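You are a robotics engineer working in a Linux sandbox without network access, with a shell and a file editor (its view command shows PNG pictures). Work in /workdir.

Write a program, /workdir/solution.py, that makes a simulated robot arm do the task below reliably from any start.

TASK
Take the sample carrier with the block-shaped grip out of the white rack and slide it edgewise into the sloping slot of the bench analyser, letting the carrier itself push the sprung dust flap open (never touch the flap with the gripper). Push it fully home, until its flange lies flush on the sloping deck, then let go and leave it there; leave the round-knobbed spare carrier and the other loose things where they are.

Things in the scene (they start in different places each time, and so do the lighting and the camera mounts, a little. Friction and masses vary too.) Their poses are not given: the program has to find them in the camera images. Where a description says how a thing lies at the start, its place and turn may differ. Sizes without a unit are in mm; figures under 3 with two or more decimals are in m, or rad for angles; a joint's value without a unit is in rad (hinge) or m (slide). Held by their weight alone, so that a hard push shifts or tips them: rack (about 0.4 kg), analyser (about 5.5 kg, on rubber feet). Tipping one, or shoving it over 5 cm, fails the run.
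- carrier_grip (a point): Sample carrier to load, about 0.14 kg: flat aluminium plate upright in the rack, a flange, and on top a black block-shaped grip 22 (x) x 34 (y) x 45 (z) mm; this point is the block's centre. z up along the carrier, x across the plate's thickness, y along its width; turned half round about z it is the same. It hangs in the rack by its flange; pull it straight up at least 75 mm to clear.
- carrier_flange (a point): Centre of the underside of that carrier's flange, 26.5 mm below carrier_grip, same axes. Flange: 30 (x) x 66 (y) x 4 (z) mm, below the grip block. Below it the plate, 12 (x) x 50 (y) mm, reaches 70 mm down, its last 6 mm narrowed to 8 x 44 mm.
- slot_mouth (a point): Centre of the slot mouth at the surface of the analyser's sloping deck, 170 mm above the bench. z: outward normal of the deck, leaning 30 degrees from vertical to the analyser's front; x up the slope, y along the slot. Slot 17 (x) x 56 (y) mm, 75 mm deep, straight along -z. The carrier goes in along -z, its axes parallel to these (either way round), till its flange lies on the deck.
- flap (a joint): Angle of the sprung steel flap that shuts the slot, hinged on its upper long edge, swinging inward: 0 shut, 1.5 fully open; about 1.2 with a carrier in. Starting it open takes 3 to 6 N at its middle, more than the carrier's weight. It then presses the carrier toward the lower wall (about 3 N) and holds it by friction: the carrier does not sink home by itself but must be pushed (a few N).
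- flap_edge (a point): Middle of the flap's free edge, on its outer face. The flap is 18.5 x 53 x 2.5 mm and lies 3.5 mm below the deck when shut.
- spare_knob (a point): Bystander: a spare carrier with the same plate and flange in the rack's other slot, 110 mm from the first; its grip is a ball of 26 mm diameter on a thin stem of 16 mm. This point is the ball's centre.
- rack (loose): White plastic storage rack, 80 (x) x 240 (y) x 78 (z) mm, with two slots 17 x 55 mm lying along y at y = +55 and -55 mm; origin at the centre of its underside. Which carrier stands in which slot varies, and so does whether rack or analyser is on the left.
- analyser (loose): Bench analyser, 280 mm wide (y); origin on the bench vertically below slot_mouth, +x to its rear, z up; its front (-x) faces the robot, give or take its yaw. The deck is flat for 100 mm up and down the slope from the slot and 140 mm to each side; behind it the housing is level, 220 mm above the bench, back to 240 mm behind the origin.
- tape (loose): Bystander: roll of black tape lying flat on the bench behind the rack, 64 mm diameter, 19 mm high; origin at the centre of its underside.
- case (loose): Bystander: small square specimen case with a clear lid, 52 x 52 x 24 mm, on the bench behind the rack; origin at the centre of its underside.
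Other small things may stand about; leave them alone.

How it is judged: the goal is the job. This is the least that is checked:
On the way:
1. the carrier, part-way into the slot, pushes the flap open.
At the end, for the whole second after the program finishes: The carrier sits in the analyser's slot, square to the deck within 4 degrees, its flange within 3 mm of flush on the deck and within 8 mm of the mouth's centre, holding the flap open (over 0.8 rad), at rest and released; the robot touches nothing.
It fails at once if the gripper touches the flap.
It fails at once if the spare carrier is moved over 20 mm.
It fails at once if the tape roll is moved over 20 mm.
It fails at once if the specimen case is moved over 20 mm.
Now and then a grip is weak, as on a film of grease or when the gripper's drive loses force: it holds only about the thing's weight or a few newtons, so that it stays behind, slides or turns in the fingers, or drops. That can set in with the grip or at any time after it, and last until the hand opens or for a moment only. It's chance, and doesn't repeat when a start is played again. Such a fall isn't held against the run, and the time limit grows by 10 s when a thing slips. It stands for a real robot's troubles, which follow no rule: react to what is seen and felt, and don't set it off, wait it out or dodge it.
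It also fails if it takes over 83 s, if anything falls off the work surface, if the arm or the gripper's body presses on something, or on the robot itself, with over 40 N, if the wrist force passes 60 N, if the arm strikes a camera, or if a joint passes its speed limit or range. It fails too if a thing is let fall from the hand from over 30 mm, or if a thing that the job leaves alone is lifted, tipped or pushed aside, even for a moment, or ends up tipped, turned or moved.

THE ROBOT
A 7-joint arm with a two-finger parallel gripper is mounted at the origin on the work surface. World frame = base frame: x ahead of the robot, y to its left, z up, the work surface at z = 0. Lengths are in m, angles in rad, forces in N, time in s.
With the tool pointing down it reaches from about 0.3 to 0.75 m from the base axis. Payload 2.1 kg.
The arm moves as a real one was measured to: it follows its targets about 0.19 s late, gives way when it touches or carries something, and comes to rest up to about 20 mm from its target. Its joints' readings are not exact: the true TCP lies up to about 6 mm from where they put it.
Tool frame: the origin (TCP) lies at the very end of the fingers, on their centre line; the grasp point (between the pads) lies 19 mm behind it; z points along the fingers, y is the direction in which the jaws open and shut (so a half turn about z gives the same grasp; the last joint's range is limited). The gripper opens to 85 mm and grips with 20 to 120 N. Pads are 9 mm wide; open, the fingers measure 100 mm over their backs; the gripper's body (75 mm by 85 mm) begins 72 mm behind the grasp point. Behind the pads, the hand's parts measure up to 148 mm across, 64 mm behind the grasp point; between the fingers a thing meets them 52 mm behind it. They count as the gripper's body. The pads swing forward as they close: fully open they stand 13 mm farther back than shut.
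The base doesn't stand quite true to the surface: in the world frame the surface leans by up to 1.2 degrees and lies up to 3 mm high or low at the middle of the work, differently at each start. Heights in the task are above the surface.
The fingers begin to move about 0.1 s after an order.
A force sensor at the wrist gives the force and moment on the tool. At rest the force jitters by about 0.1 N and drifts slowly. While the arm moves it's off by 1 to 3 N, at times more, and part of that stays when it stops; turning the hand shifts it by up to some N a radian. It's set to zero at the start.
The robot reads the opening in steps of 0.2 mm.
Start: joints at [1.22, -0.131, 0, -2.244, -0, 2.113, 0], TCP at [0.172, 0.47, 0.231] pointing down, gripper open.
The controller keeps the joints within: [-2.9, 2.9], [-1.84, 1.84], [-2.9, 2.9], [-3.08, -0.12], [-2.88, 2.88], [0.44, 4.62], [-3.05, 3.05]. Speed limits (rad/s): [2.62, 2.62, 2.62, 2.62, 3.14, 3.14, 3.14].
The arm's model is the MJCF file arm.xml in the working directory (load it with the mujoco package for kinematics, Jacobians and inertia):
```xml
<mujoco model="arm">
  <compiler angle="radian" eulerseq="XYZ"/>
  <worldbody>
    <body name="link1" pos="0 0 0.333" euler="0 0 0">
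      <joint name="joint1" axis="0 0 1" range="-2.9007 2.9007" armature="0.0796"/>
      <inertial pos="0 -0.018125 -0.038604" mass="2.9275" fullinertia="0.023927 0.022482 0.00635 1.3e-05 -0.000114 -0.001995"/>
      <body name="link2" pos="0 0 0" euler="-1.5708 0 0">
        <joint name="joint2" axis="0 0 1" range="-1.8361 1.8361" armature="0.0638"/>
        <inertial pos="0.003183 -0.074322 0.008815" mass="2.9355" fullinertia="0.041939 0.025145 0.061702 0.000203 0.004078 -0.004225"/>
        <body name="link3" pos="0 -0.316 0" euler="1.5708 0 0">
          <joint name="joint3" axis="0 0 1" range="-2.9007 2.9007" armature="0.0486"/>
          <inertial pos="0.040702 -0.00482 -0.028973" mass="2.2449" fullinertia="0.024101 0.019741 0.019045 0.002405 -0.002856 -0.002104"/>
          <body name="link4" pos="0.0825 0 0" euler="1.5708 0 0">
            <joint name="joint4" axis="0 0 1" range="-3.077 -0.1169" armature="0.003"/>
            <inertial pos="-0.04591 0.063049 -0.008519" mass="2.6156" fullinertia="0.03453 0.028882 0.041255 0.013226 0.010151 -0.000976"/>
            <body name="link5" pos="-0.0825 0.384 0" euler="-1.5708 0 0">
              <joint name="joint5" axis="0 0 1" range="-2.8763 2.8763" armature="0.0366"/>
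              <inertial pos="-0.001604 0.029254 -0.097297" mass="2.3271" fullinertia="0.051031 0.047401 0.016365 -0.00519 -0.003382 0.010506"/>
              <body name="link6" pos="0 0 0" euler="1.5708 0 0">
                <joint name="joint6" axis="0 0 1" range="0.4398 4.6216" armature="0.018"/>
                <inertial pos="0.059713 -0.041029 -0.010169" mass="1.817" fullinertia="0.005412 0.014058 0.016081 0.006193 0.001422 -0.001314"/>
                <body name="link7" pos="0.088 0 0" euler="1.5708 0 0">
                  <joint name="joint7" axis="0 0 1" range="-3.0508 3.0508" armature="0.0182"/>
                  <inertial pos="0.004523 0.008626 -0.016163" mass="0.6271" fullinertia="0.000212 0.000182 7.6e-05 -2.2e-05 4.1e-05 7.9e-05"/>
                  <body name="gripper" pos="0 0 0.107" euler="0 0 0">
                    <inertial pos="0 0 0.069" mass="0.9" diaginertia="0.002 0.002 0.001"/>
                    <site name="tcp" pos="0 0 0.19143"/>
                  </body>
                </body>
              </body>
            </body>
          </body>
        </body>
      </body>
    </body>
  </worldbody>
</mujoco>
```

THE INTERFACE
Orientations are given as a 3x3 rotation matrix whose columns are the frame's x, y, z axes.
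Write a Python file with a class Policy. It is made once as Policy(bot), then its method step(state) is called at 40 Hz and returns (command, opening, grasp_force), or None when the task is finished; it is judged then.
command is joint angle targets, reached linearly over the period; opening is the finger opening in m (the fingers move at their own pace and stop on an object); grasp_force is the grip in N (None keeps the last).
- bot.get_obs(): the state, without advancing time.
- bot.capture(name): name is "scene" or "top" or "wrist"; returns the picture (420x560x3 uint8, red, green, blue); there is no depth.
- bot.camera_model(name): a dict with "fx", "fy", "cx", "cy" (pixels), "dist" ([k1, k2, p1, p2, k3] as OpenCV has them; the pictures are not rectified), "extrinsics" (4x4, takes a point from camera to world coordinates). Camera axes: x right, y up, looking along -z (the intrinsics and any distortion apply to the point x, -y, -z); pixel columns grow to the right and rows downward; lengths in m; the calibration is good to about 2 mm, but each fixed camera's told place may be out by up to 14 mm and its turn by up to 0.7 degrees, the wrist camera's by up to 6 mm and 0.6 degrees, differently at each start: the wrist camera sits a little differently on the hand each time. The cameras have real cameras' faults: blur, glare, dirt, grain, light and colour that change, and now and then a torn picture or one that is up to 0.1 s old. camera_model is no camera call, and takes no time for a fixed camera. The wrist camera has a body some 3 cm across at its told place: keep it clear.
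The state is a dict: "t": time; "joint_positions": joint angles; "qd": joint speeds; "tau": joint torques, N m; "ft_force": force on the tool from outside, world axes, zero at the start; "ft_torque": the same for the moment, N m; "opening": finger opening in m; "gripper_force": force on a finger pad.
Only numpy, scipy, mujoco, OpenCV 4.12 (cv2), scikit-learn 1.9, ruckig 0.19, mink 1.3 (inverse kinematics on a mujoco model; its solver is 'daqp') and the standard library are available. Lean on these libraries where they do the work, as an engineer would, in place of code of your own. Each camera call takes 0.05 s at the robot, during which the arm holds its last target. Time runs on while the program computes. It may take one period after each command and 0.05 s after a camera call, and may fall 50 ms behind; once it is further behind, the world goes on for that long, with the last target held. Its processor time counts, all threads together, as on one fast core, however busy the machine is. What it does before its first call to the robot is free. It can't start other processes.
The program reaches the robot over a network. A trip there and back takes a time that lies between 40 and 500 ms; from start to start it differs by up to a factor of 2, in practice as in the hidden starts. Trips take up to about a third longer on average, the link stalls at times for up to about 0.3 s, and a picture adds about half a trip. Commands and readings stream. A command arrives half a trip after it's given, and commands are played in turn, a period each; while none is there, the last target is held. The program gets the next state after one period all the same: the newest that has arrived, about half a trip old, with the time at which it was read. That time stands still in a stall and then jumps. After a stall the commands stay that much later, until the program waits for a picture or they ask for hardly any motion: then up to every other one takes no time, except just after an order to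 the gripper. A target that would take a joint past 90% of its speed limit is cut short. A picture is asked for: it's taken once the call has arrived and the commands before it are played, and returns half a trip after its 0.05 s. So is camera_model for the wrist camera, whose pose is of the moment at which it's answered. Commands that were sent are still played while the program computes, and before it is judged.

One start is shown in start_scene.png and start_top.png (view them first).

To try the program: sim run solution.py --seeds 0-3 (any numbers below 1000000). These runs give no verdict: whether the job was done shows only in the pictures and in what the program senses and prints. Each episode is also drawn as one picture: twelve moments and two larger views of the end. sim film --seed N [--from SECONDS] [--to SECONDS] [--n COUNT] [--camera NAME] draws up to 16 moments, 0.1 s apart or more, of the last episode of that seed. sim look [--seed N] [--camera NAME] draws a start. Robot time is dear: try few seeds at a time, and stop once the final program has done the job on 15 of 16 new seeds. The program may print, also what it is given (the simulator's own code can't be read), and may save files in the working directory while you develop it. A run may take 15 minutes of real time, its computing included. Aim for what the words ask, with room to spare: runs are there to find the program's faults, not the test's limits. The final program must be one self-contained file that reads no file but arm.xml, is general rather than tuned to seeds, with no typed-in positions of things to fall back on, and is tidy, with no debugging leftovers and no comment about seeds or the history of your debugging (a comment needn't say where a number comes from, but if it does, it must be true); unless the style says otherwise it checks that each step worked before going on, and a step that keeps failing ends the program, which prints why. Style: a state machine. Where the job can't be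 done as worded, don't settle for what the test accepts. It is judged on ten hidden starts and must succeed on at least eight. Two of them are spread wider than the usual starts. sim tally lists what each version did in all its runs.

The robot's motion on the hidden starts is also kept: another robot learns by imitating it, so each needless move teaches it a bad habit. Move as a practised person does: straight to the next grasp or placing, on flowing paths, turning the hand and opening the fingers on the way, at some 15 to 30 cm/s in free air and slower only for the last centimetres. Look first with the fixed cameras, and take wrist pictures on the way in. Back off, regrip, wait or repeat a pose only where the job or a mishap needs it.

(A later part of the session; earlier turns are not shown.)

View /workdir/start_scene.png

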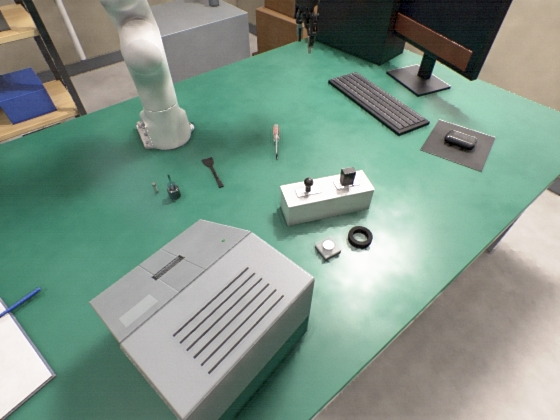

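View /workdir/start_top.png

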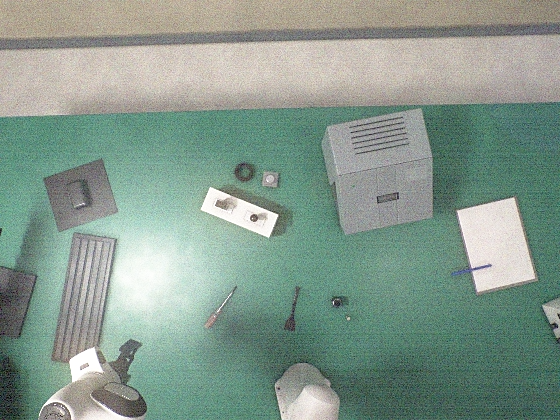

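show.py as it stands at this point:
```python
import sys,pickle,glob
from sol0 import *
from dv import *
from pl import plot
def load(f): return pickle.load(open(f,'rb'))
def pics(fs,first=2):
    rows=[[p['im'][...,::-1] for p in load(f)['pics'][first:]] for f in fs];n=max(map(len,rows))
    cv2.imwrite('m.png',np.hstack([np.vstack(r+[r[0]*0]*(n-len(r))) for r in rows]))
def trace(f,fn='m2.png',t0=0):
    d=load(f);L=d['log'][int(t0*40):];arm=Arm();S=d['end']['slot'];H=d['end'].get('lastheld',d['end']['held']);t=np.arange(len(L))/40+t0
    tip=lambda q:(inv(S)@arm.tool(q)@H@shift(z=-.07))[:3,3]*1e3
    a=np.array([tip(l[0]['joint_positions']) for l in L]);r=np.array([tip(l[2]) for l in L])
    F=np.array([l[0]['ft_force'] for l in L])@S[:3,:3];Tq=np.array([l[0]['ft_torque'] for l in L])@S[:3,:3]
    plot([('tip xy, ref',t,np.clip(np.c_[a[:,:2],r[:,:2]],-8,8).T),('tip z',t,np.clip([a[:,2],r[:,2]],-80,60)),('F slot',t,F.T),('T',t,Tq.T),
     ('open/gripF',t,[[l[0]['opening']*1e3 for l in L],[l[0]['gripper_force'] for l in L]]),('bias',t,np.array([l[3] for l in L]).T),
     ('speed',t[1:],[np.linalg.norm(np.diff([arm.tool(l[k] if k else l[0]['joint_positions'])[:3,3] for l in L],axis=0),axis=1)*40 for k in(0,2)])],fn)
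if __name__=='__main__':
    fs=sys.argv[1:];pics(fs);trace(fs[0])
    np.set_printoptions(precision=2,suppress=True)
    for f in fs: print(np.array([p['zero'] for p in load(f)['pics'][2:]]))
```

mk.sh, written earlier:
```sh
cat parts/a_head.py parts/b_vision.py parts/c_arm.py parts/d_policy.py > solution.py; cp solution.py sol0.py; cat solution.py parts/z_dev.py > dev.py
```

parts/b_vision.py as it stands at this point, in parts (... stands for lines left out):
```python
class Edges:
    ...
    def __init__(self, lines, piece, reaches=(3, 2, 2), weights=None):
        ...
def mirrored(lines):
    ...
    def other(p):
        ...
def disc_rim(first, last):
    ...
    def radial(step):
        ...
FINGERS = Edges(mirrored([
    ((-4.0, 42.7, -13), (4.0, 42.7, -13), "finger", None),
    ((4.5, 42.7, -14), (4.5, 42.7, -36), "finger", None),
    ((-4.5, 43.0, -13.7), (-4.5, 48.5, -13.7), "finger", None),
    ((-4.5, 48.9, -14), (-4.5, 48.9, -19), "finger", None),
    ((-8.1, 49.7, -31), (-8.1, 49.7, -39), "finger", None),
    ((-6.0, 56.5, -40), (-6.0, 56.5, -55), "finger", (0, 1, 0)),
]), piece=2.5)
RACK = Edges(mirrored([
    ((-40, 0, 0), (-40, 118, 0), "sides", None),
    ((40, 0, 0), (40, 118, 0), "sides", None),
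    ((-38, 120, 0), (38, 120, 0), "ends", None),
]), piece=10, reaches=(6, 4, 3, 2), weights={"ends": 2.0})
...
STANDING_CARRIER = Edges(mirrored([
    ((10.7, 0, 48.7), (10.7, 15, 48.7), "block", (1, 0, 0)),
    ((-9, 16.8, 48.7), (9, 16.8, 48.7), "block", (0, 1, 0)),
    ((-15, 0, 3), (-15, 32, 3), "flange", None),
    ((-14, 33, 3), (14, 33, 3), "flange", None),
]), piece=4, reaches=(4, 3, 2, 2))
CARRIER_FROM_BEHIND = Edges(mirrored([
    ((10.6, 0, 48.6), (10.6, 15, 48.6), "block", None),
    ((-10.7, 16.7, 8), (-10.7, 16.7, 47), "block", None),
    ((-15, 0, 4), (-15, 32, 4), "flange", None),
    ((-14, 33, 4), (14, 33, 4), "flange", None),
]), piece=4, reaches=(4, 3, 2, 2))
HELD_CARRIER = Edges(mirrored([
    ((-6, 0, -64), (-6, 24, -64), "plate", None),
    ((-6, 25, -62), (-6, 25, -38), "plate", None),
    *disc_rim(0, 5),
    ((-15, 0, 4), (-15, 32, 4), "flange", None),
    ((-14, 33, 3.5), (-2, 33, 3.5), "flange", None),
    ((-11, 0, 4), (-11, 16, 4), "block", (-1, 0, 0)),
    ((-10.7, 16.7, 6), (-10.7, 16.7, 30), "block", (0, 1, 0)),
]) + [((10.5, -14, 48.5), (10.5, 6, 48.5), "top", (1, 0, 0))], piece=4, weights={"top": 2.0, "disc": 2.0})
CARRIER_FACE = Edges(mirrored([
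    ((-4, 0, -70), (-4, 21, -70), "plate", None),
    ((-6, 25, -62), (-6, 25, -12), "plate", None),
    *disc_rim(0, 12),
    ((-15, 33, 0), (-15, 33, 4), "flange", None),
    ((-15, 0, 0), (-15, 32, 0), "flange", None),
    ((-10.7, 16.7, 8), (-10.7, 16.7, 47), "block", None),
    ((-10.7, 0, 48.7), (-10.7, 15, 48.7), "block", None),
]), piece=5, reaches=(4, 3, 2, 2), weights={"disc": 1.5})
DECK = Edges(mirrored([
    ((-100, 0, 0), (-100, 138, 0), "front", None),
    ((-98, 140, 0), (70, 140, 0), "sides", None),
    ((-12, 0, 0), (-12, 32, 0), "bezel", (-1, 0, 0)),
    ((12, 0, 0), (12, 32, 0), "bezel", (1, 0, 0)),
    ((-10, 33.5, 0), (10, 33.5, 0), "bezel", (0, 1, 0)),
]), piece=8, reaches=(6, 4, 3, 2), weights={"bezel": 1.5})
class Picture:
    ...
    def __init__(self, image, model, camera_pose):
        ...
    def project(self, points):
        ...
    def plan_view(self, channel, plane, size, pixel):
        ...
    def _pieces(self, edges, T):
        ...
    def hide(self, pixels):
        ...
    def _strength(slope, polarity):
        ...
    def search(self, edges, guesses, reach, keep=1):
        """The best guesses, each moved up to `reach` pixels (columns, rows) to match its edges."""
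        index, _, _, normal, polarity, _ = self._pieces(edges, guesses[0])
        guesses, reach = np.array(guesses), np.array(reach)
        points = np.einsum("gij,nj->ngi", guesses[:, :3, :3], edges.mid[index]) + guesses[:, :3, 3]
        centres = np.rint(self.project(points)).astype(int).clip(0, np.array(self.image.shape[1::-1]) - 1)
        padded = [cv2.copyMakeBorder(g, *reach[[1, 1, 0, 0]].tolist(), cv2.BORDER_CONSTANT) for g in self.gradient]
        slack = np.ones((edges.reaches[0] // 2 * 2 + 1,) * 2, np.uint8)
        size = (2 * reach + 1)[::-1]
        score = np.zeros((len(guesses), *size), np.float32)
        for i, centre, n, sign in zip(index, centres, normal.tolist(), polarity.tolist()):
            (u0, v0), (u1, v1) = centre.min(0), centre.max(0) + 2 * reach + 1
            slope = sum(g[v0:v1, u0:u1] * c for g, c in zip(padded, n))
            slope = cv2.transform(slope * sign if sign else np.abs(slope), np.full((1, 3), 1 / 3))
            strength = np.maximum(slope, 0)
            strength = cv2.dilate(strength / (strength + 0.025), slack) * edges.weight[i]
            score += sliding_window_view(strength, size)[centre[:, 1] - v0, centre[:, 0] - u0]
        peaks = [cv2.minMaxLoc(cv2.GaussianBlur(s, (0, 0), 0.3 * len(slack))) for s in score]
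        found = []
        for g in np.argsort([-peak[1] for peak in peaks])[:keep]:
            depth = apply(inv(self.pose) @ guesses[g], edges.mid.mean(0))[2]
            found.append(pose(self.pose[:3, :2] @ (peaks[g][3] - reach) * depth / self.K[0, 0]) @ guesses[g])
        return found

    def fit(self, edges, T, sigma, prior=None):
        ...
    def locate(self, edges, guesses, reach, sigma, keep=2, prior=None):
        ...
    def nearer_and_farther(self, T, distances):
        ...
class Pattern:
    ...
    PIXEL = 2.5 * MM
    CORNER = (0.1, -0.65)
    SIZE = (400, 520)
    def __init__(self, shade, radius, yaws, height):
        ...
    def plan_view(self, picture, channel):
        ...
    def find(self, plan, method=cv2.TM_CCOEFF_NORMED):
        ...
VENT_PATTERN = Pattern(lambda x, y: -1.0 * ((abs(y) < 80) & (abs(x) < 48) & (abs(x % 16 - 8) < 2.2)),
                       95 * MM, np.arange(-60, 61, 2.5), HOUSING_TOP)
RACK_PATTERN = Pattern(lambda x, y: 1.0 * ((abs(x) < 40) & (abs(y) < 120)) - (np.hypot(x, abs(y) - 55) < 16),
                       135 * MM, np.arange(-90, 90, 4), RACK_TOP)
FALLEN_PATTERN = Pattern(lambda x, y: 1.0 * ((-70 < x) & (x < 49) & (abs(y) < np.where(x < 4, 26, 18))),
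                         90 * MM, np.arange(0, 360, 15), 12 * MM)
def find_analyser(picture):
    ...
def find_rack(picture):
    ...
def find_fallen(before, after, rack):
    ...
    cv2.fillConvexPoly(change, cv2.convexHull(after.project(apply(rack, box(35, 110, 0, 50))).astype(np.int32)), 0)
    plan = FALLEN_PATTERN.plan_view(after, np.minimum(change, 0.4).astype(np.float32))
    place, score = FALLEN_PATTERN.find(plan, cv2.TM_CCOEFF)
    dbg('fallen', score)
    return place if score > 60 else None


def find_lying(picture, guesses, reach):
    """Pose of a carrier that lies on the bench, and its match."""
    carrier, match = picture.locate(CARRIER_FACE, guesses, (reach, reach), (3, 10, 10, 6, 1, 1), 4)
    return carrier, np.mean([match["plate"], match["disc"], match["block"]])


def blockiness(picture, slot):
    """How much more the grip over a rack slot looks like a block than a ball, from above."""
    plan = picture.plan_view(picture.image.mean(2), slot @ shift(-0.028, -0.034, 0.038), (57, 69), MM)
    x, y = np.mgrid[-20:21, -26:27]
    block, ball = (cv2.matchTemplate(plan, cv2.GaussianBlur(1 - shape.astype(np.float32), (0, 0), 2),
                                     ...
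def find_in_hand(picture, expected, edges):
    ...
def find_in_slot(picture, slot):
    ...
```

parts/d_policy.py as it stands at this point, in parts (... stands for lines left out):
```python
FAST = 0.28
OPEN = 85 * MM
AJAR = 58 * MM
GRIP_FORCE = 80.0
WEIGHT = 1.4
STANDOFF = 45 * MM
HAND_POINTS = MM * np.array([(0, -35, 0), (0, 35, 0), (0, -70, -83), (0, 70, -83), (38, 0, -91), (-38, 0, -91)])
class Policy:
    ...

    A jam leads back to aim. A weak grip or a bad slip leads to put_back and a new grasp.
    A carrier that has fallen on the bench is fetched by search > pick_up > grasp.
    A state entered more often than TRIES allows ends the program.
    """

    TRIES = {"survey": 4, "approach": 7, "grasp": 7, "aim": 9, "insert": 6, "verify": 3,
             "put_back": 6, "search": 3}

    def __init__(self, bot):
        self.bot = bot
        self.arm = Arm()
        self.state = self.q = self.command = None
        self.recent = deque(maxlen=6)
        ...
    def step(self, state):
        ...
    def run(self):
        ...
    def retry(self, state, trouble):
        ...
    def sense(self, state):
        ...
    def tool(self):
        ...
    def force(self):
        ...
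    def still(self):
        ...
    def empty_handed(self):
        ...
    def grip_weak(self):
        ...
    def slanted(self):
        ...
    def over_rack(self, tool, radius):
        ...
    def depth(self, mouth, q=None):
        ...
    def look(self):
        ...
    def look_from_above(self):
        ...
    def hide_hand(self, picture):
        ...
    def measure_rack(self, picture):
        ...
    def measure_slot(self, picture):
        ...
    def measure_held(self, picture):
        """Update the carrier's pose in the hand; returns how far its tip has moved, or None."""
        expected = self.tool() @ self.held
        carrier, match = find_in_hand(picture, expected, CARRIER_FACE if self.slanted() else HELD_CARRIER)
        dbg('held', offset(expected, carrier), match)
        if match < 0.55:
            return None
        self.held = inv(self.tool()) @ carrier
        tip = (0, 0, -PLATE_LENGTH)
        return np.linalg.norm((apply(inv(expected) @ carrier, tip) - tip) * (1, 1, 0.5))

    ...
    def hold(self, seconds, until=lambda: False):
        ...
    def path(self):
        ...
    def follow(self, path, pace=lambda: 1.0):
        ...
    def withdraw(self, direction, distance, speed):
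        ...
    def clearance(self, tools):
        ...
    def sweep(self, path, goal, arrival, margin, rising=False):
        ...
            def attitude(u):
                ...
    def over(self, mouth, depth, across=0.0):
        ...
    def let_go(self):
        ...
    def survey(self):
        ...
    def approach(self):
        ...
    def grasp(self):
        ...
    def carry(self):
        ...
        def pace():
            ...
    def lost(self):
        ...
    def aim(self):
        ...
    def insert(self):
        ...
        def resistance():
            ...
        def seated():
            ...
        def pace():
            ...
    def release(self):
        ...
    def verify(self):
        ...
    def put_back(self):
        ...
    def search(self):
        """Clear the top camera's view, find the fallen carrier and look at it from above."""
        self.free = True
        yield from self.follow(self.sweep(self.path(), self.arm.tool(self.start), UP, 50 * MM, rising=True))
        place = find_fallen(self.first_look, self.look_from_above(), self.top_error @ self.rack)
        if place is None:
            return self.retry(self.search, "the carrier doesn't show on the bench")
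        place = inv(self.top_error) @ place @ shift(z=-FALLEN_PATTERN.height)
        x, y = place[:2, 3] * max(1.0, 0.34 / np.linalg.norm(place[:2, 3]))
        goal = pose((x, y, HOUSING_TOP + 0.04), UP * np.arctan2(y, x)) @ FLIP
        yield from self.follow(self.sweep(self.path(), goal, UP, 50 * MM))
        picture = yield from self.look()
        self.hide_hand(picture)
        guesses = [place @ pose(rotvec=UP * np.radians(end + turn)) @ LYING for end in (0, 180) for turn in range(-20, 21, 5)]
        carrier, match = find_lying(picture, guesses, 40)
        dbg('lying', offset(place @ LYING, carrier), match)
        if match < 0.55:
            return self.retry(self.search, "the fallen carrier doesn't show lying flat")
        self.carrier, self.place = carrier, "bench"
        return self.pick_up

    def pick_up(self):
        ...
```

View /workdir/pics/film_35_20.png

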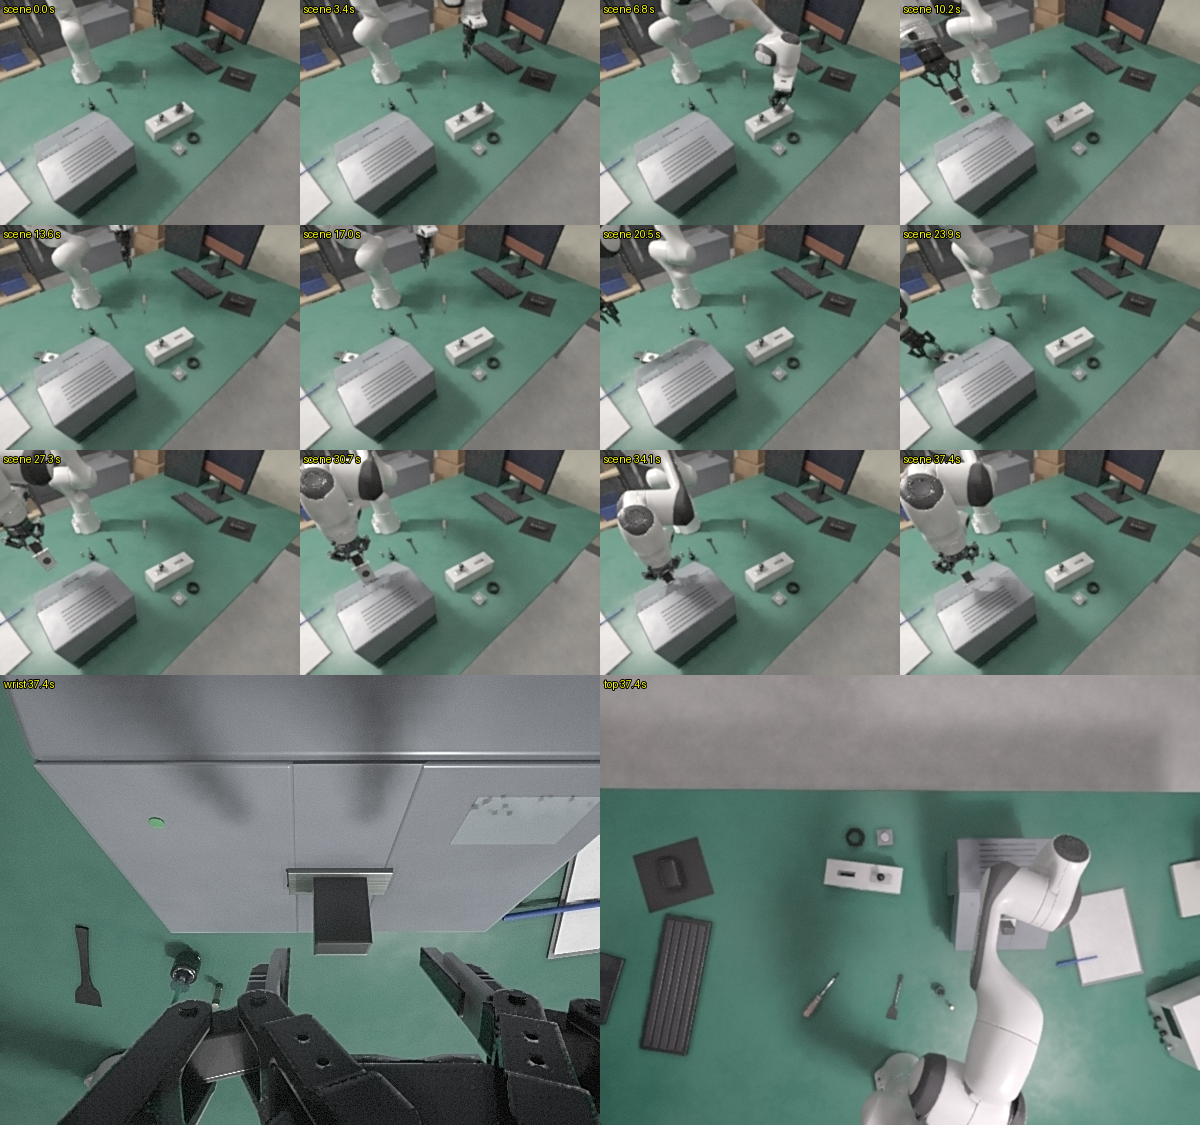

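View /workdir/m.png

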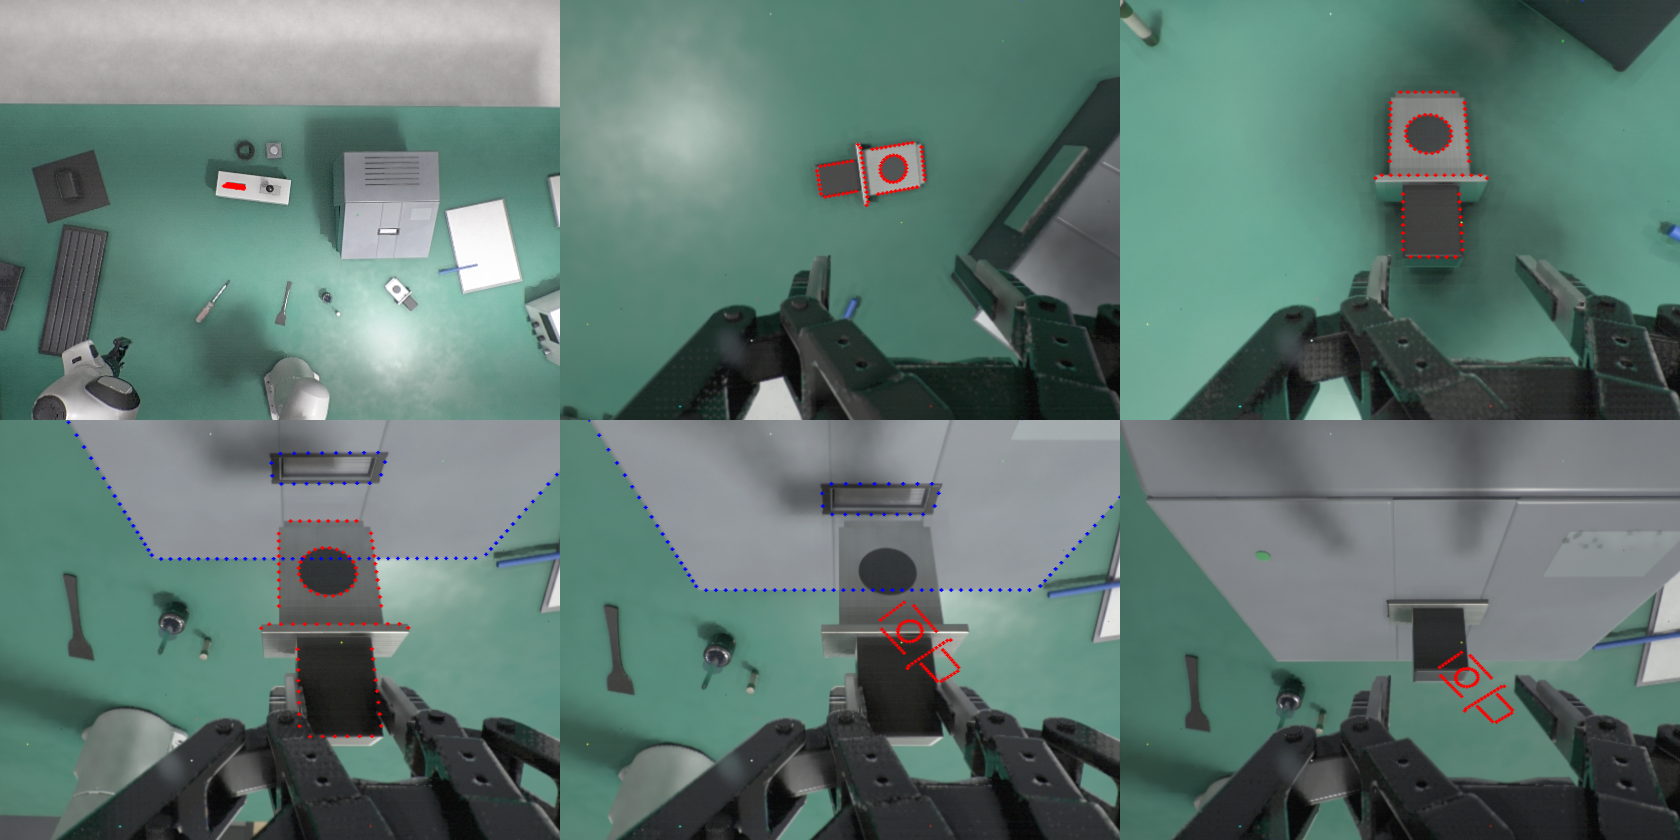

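```bash
cd /workdir; cat > parts/z_drop.py <<'E'
_P2=Policy
class Policy(_P2):
    k=None
    def step(s,st):
        r=super().step(st)
        if r is not None and s.k is None and s.held is not None:
            p=s.arm.tool(s.q)[:3,3];d=np.linalg.norm(p-s.slot[:3,3]);up=p[2]-s.carrier[2,3]
            if eval(WHEN): s.k=0
        if r is not None and s.k is not None:
            s.k+=1
            if s.k<STEPS: r=(r[0],GAP,r[2])
        return r
E
inj(){ (cat dev.py; echo "WHEN='$1';STEPS=$2;GAP=$3"; cat parts/z_drop.py) > dev2.py; sim run dev2.py --seeds $4 | grep -v -e ' rise ' -e 'fingers \[' -e ' standing' -e printed -e ' rack \['| cut -c1-150; }
declare -f inj > inj.sh
inj 'd<0.27' 14 .04 3,22; inj 'd<0.14' 14 .04 5; inj 'up>0.03' 14 .04 24; inj 'd<0.16' 3 .0345 25
```

```text
seed 3: ran (32.92 s, 0.57 s of it while the program computed)
  peaks (forces smoothed over 0.04 s; joint_speed as a share of its limit): {'wrist_N': 6.0, 'joint_speed': 0.36}
    6.8 grasp [ 1.   -0.71 -1.28  0.12  0.17 -0.03] 0.032 79.468
    10.0 s: the carrier slipped out of the fingers; next: search.
    13.4 fallen 230.156
    17.7 lying [  3.99   6.45  -2.11 -12.68  -0.3    1.45] 0.529
    17.7 s: the fallen carrier doesn't show lying flat; next: search.
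    20.5 fallen 229.804
    24.4 lying [  3.26   6.45  -2.29 -12.49  -0.16   1.4 ] 0.532
    24.4 s: the fallen carrier doesn't show lying flat; next: search.
    27.2 fallen 229.878
    31.3 lying [  3.33   6.51  -2.43 -12.56  -0.17   1.38] 0.518
    31.3 s: the fallen carrier doesn't show lying flat; next: search.
    Stopped: search keeps failing; the last trouble: the fallen carrier doesn't show lying flat.
    /workdir/data/r_1799221204810015232.pkl
seed 22: ran (34.12 s, 0.53 s of it while the program computed)
  peaks (forces smoothed over 0.04 s; joint_speed as a share of its limit): {'wrist_N': 5.52, 'joint_speed': 0.34}
    6.8 grasp [ 1.17  0.16 -1.75  0.02  0.19  0.01] 0.032 79.556
    9.8 s: the carrier slipped out of the fingers; next: search.
    13.6 fallen 131.295
    17.9 lying [-4.39 14.94 -9.68 -6.88  0.04  0.59] 0.394
    17.9 s: the fallen carrier doesn't show lying flat; next: search.
    21.2 fallen 118.495
    25.5 lying [-4.28 15.35 -6.3  -7.27 -0.12  0.63] 0.393
    25.5 s: the fallen carrier doesn't show lying flat; next: search.
    28.9 fallen 166.489
    32.6 lying [  -2.58  -24.79   31.61 -173.6    -0.22   24.51] 0.219
    32.6 s: the fallen carrier doesn't show lying flat; next: search.
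    Stopped: search keeps failing; the last trouble: the fallen carrier doesn't show lying flat.
    /workdir/data/r_1799221204743914306.pkl
seed 3 drawn, picture: /workdir/pics/film_37_3.png
seed 22 drawn, picture: /workdir/pics/film_37_22.png
2 run
seed 5: ran (21.17 s, 0.4 s of it while the program computed)
  peaks (forces smoothed over 0.04 s; joint_speed as a share of its limit): {'wrist_N': 4.3, 'joint_speed': 0.47}
    7.1 grasp [ 1.23 -0.85 -2.3   0.16  0.21 -0.12] 0.032 79.357
    11.2 s: the carrier slipped out of the fingers; next: search.
    14.8 fallen 166.82
    19.7 lying [  1.31 -21.81  -4.26  24.09  -1.06  -2.19] 0.597
    19.7 slant -0.007 [1.0, 1.0, 1.0, 1.0]
    19.7 slant 0.003 [1.0, 1.0, 1.0, 1.0]
    19.7 slant -0.029 [1.0, 1.0, 1.0, 1.0]
    Stopped: the fallen carrier lies where the hand can't get at it.
    /workdir/data/r_1799221250551210516.pkl
seed 5 drawn, picture: /workdir/pics/film_38_5.png
1 run
seed 24: ran (22.96 s, 0.38 s of it while the program computed)
  peaks (forces smoothed over 0.04 s; joint_speed as a share of its limit): {'wrist_N': 10.19, 'joint_speed': 0.28}
    6.5 grasp [ 1.03 -0.12 -1.06  0.07  0.16  0.02] 0.032 79.3
    7.7 s: the grip has gone weak; next: put_back.
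    8.6 s: the carrier slipped out of the fingers; next: approach.
    11.8 grasp [ 0.54 -0.9  -0.93  0.05  0.13  0.01] 0.032 79.306
    15.6 held [ 0.26 -0.24 -2.46 -0.04  0.92  0.01] 0.878
    15.6 slot [-2.2  -3.14 -7.84  0.85 -0.5  -0.17] {'bezel': 1.0, 'front': 0.65, 'sides': 0.98}
    19.4 seated [-1.4   0.42 -0.38  0.07 -0.07 -0.02] 10.779
    21.4 final [-2.6   0.05 -0.56 -0.04 -0.05 -0.08] 0.935
    Done: the carrier is home in the analyser.
    /workdir/data/r_1799221283337688042.pkl
seed 24 drawn, picture: /workdir/pics/film_39_24.png
1 run
seed 25: ran (19.26 s, 0.47 s of it while the program computed)
  peaks (forces smoothed over 0.04 s; joint_speed as a share of its limit): {'wrist_N': 9.38, 'joint_speed': 0.3}
    7.5 grasp [ 0.93  0.29 -1.33 -0.08  0.14 -0.04] 0.032 79.306
    11.1 held [-4.86 -0.39 -7.38  0.03  3.74 -0.01] 0.933
    11.1 slot [  9.17  -5.68 -10.6   -0.16   0.76   0.46] {'bezel': 0.5, 'front': 0.91, 'sides': 1.0}
    11.9 s: the carrier has slipped in the fingers; next: aim.
    12.5 held [-0.03  0.01  0.09  0.06  0.04  0.  ] 0.926
    12.5 slot [-0.6   1.07  0.49 -0.17  0.12  0.06] {'bezel': 1.0, 'front': 0.91, 'sides': 0.9}
    15.9 seated [-2.15 -0.49  0.11 -0.09 -0.04  0.04] 8.624
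    17.8 final [-2.53 -0.71  0.39  0.04 -0.12 -0.15] 0.983
    Done: the carrier is home in the analyser.
    /workdir/data/r_1799221317341369025.pkl
seed 25 drawn, picture: /workdir/pics/film_40_25.png
1 run
```

```bash
cd /workdir; python - <<'E'
from show import *
out=[]
for f in ['r_1799221204810015232','r_1799221204743914306','r_1799221250551210516']:
    P=load(f'data/{f}.pkl')['pics'];out+=[cv2.resize(P[3]['im'][120:360,130:450,::-1],(840,630),interpolation=2),cv2.resize(P[4]['im'][...,::-1],(840,630),interpolation=2)]
sheet(out,2)
E
```

View /workdir/m.png

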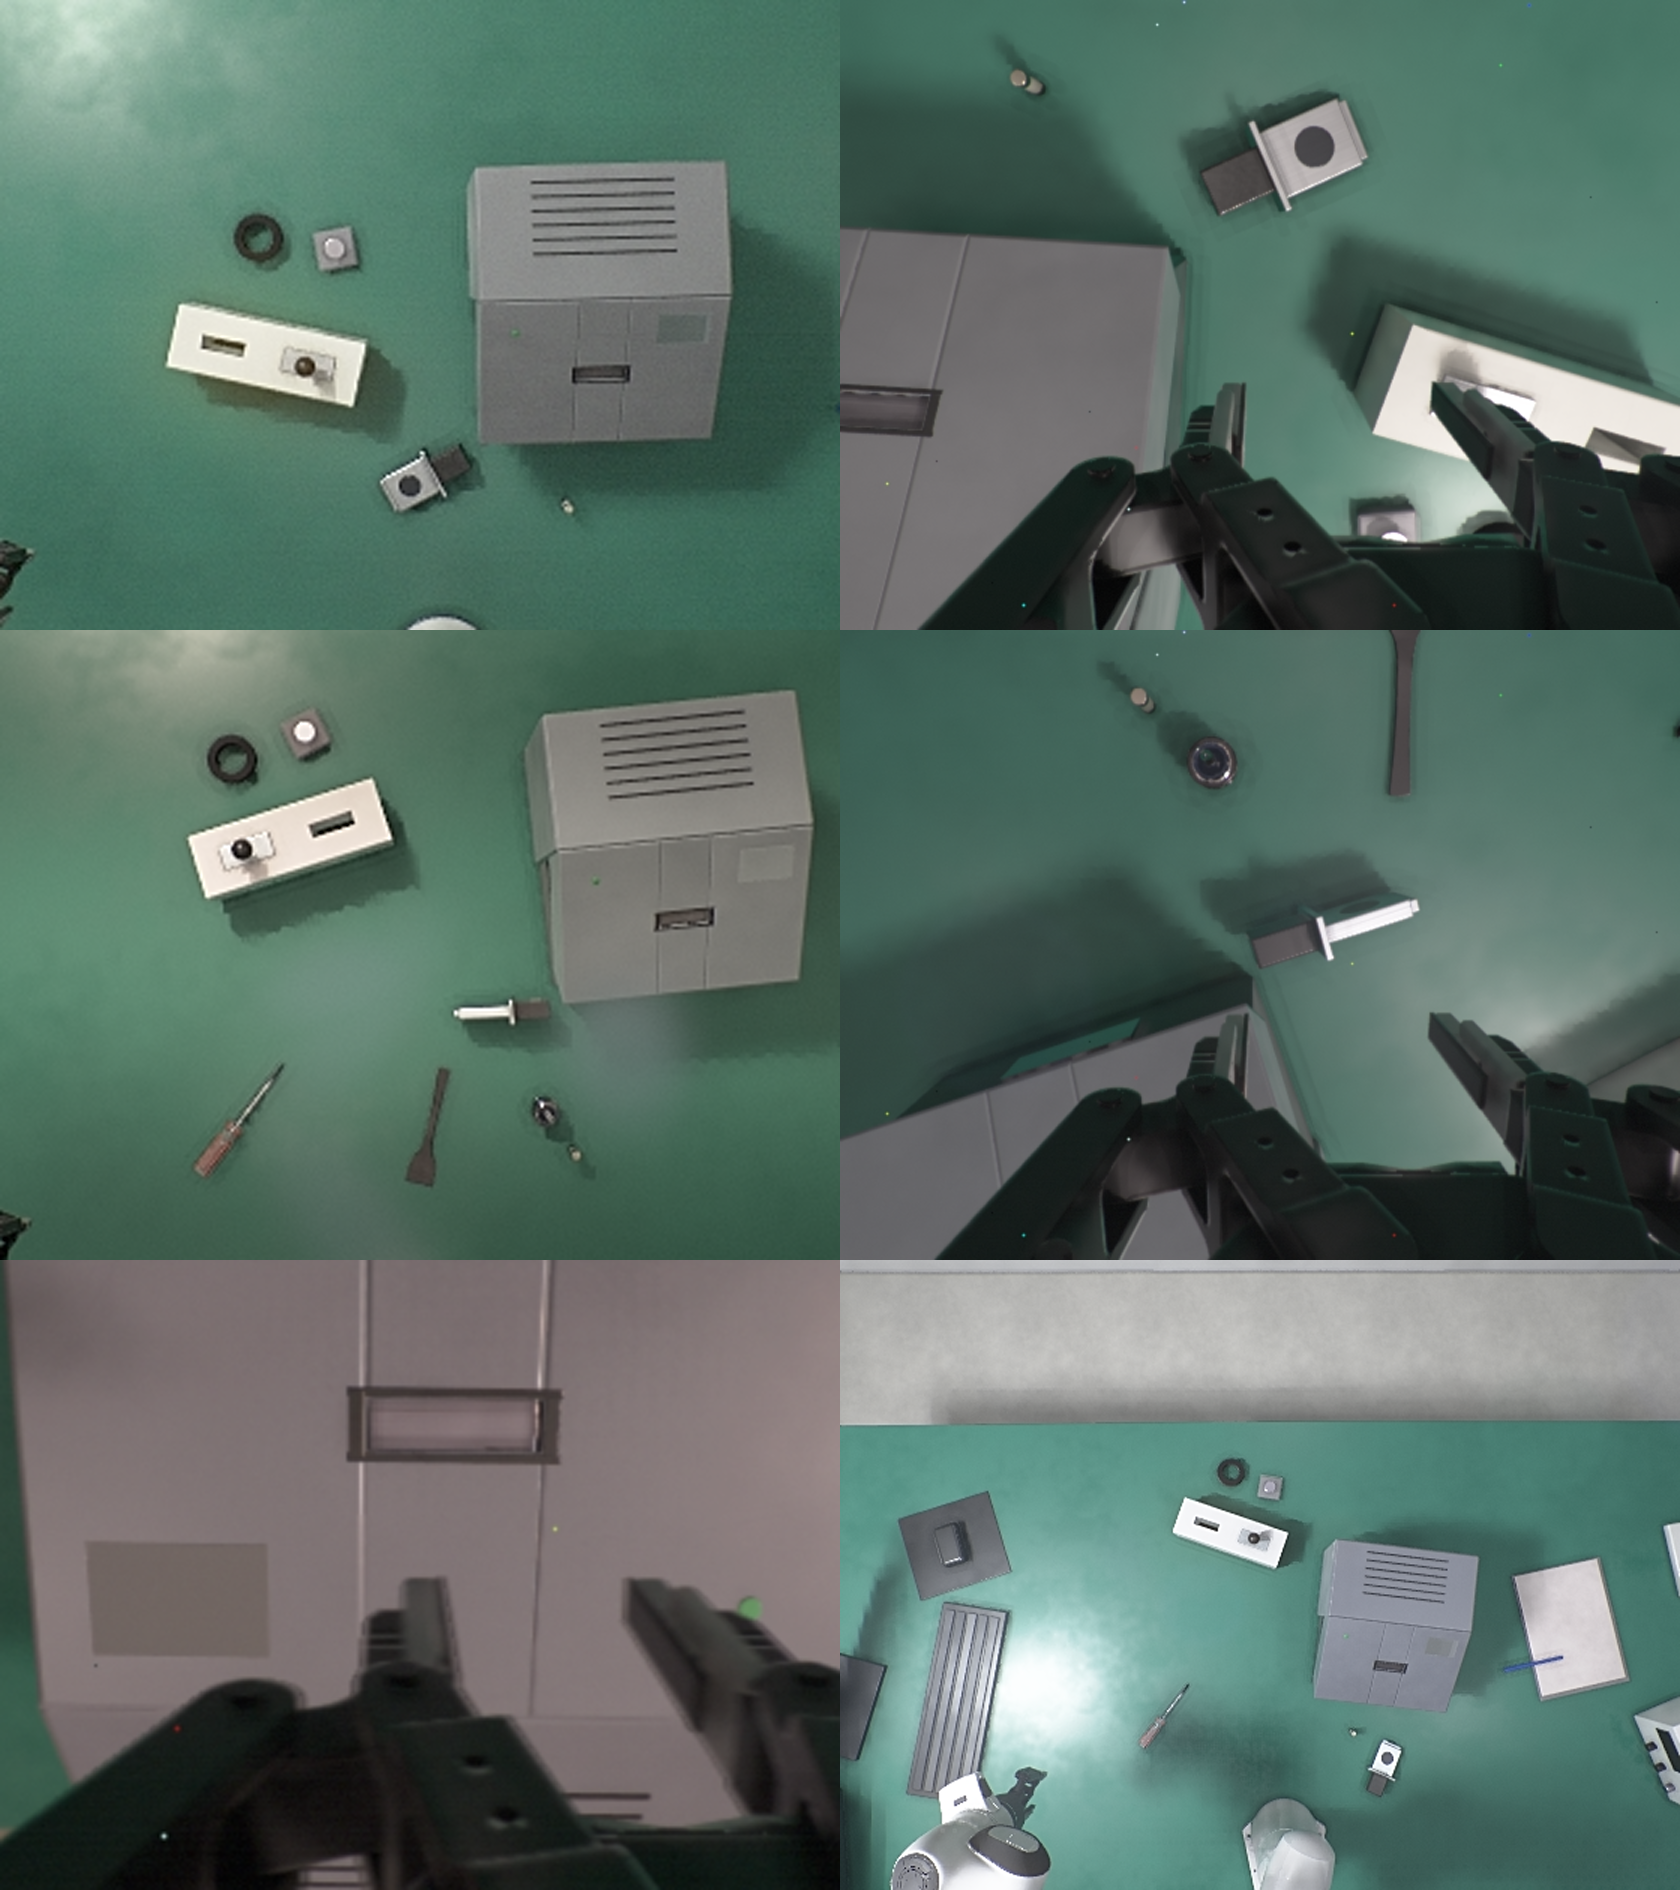

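```bash
cd /workdir; cat > t13.py <<'E'
from show import *
import sol0,time
sol0.dbg=lambda *a:None
U=np.r_[[1e3]*3,[57.3]*3];np.set_printoptions(precision=2,suppress=True,linewidth=160,legacy='1.25')
out=[]
for f,i in [('r_1799221204810015232',3),('r_1799221250551210516',4),('r_1799221127117421753',4),('r_1799221204743914306',3)]:
    P=load(f'data/{f}.pkl')['pics'];pic=lambda i:Picture(P[i]['im'],P[i]['model'],P[i]['pose'])
    while P[i]['pose'][2,3]<1:i-=1
    r0=find_rack(pic(0));E=pose(r0[:3,3]-P[i]['rack'][:3,3])
    place=inv(E)@find_fallen(pic(0),pic(i),E@P[i]['rack'])@shift(z=-.012);w=pic(i+1)
    g=[place @ pose(rotvec=UP * np.radians(end + turn)) @ LYING for end in (0, 180) for turn in range(-20, 21, 5)]
    t=time.time();T,m=find_lying(w,g,40);print(offset(place@LYING,T)*U,m,time.time()-t)
    u,v=w.project(T[:3,3]).astype(int);out.append(draw(w,[(CARRIER_FACE,T),(CARRIER_FACE,place@LYING)],(u-100,max(v-80,0),u+100,max(v-80,0)+160),4))
sheet(out,2)
E
python t13.py
```

View /workdir/m.png

```text
[  3.99   6.45  -2.11 -12.68  -0.3    1.45] 0.5290404040404041 0.05943584442138672
[  1.31 -21.81  -4.26  24.09  -1.06  -2.19] 0.5972222222222222 0.060082435607910156
[ 3.57 -7.62 -1.73  1.87 -0.16 -0.1 ] 0.8939393939393939 0.07625007629394531
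[-4.39 14.94 -9.68 -6.88  0.04  0.59] 0.3944805194805195 0.06317472457885742
```

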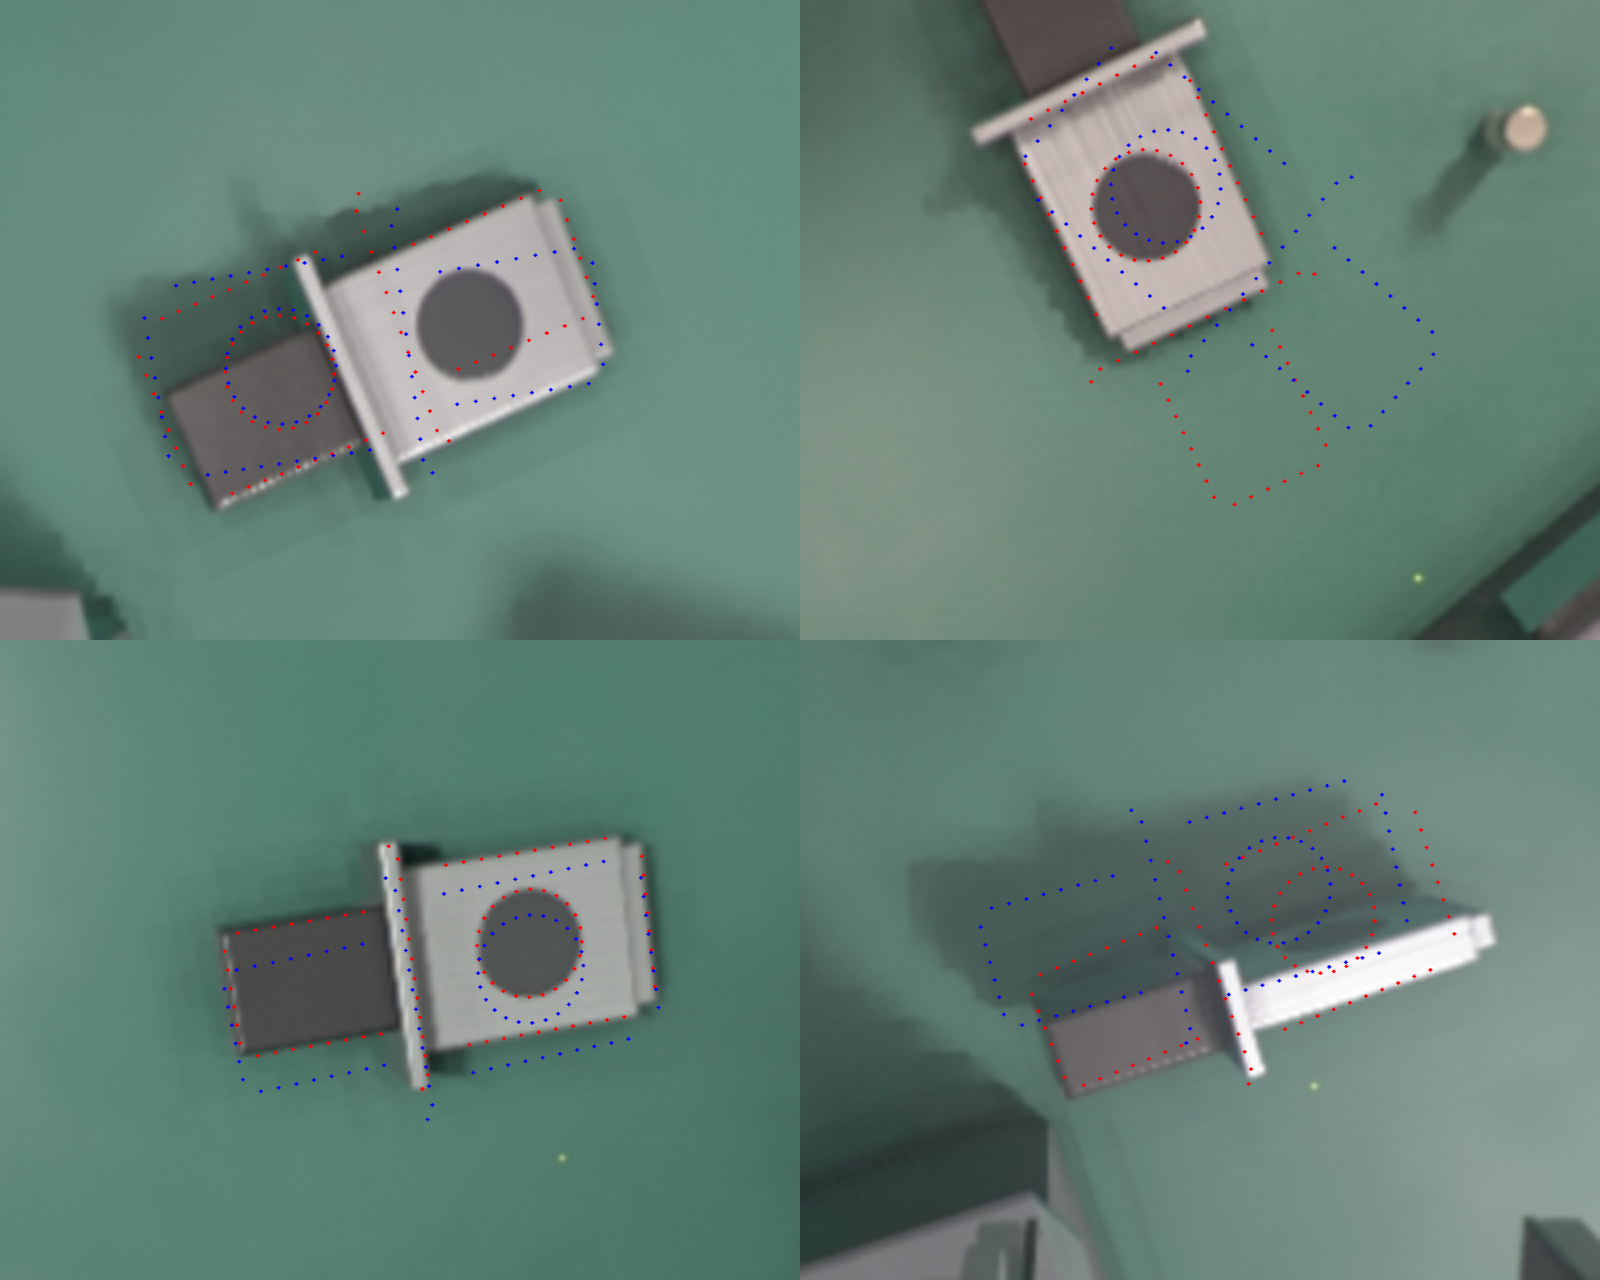

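```bash
cd /workdir; python - <<'E'
def rep(a,b):
    global s
    assert s.count(a)==1,(s.count(a),a)
    s=s.replace(a,b)
s=open('parts/b_vision.py').read()
rep('''        """The best guesses, each moved up to `reach` pixels (columns, rows) to match its edges."""''','''        """The best guesses, each moved up to `reach` pixels (columns, rows) to match its edges.

        The edges must run much the same way in the picture for all the guesses.
        """''')
rep('''def find_lying(picture, guesses, reach):
    """Pose of a carrier that lies on the bench, and its match."""
    carrier, match = picture.locate(CARRIER_FACE, guesses, (reach, reach), (3, 10, 10, 6, 1, 1), 4)
    return carrier, np.mean([match["plate"], match["disc"], match["block"]])
''','''def find_lying(picture, guesses, reach):
    """Pose of a carrier that lies flat on the bench, and its match; each guess is tried by itself."""
    fits = [picture.locate(CARRIER_FACE, [T], (reach, reach), (3, 10, 10, 6, 1, 1)) for T in guesses]
    scores = [np.mean([match["plate"], match["disc"], match["block"]]) for _, match in fits]
    return fits[np.argmax(scores)][0], max(scores)
''')
open('parts/b_vision.py','w').write(s)
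s=open('parts/d_policy.py').read()
rep('''        guesses = [place @ pose(rotvec=UP * np.radians(end + turn)) @ LYING for end in (0, 180) for turn in range(-20, 21, 5)]
        carrier, match = find_lying(picture, guesses, 40)''','''        turns = np.radians([end + turn for end in (0, 180) for turn in range(-30, 31, 6)])
        carrier, match = find_lying(picture, [place @ pose(rotvec=UP * turn) @ LYING for turn in turns], 55)''')
rep('''        if match < 0.55:
            return self.retry(self.search, "the fallen carrier doesn't show lying''','''        if match < 0.65:
            return self.retry(self.search, "the fallen carrier doesn't show lying''')
rep('"search": 3','"search": 2')
open('parts/d_policy.py','w').write(s)
E
sh mk.sh; sed -i 's/range(-20, 21, 5)/range(-30,31,6)/; s/w,g,40/w,g,55/' t13.py; python t13.py; . ./inj.sh; inj 'd<0.27' 14 .04 3;  inj 'd<0.14' 14 .04 5,26
```

```text
[ -1.67  -6.86 -18.2  163.08   0.45 -24.14] 0.8989898989898991 0.5713062286376953
[  -0.05    7.77  -68.49 -152.7    -0.48   20.76] 0.9861111111111112 0.5117619037628174
[ 3.64 -7.71 -1.76  1.89 -0.14 -0.89] 0.8939393939393939 0.49213600158691406
[ -5.65  15.05  -9.77 -11.27   0.12   1.73] 0.46915584415584416 0.43868565559387207
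seed 3: ran (26.06 s, 0.96 s of it while the program computed)
  peaks (forces smoothed over 0.04 s; joint_speed as a share of its limit): {'wrist_N': 6.26, 'joint_speed': 0.36}
    6.7 grasp [ 0.97 -0.78 -1.48  0.13  0.14 -0.09] 0.032 79.477
    9.8 s: the carrier slipped out of the fingers; next: search.
    13.3 fallen 234.838
    17.4 lying [   3.2     0.92  -15.83 -158.86    0.35   22.56] 0.458
    17.4 s: the fallen carrier doesn't show lying flat; next: search.
    20.3 fallen 234.651
    24.2 lying [   2.69    1.06  -15.78 -158.64   -0.79   22.31] 0.393
    24.2 s: the fallen carrier doesn't show lying flat; next: search.
    Stopped: search keeps failing; the last trouble: the fallen carrier doesn't show lying flat.
    /workdir/data/r_1799221392511620184.pkl
seed 3 drawn, picture: /workdir/pics/film_41_3.png
1 run
seed 5: ran (21.47 s, 0.71 s of it while the program computed)
  peaks (forces smoothed over 0.04 s; joint_speed as a share of its limit): {'wrist_N': 4.02, 'joint_speed': 0.47}
    7.0 grasp [ 1.25 -0.84 -1.96  0.17  0.2  -0.15] 0.032 79.341
    11.1 s: the carrier slipped out of the fingers; next: search.
    14.8 fallen 175.703
    19.6 lying [  -0.01    5.55  -64.26 -157.66   -1.53   21.38] 1.0
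    19.6 slant 0.157 [0.0, 0.0, 1.0, 1.0]
    19.6 slant 0.151 [0.0, 0.0, 1.0, 1.0]
    19.6 slant 0.156 [0.0, 0.0, 1.0, 1.0]
    Stopped: the fallen carrier lies where the hand can't get at it.
    /workdir/data/r_1799221430736069046.pkl
seed 26: ran (26.33 s, 1.23 s of it while the program computed)
  peaks (forces smoothed over 0.04 s; joint_speed as a share of its limit): {'wrist_N': 5.19, 'joint_speed': 0.35}
    7.8 grasp [ 0.98  0.14 -1.46  0.    0.19 -0.05] 0.032 79.256
    11.4 s: the carrier slipped out of the fingers; next: search.
    14.3 fallen 190.438
    18.0 lying [-1.73 -1.31 -7.69 -6.78 -0.13  0.81] 0.416
    18.0 s: the fallen carrier doesn't show lying flat; next: search.
    20.9 fallen 191.59
    24.5 lying [-2.29 -1.16 -7.31 -6.76 -0.02  0.79] 0.433
    24.5 s: the fallen carrier doesn't show lying flat; next: search.
    Stopped: search keeps failing; the last trouble: the fallen carrier doesn't show lying flat.
    /workdir/data/r_1799221430608567434.pkl
seed 5 drawn, picture: /workdir/pics/film_43_5.png
seed 26 drawn, picture: /workdir/pics/film_43_26.png
2 run
```

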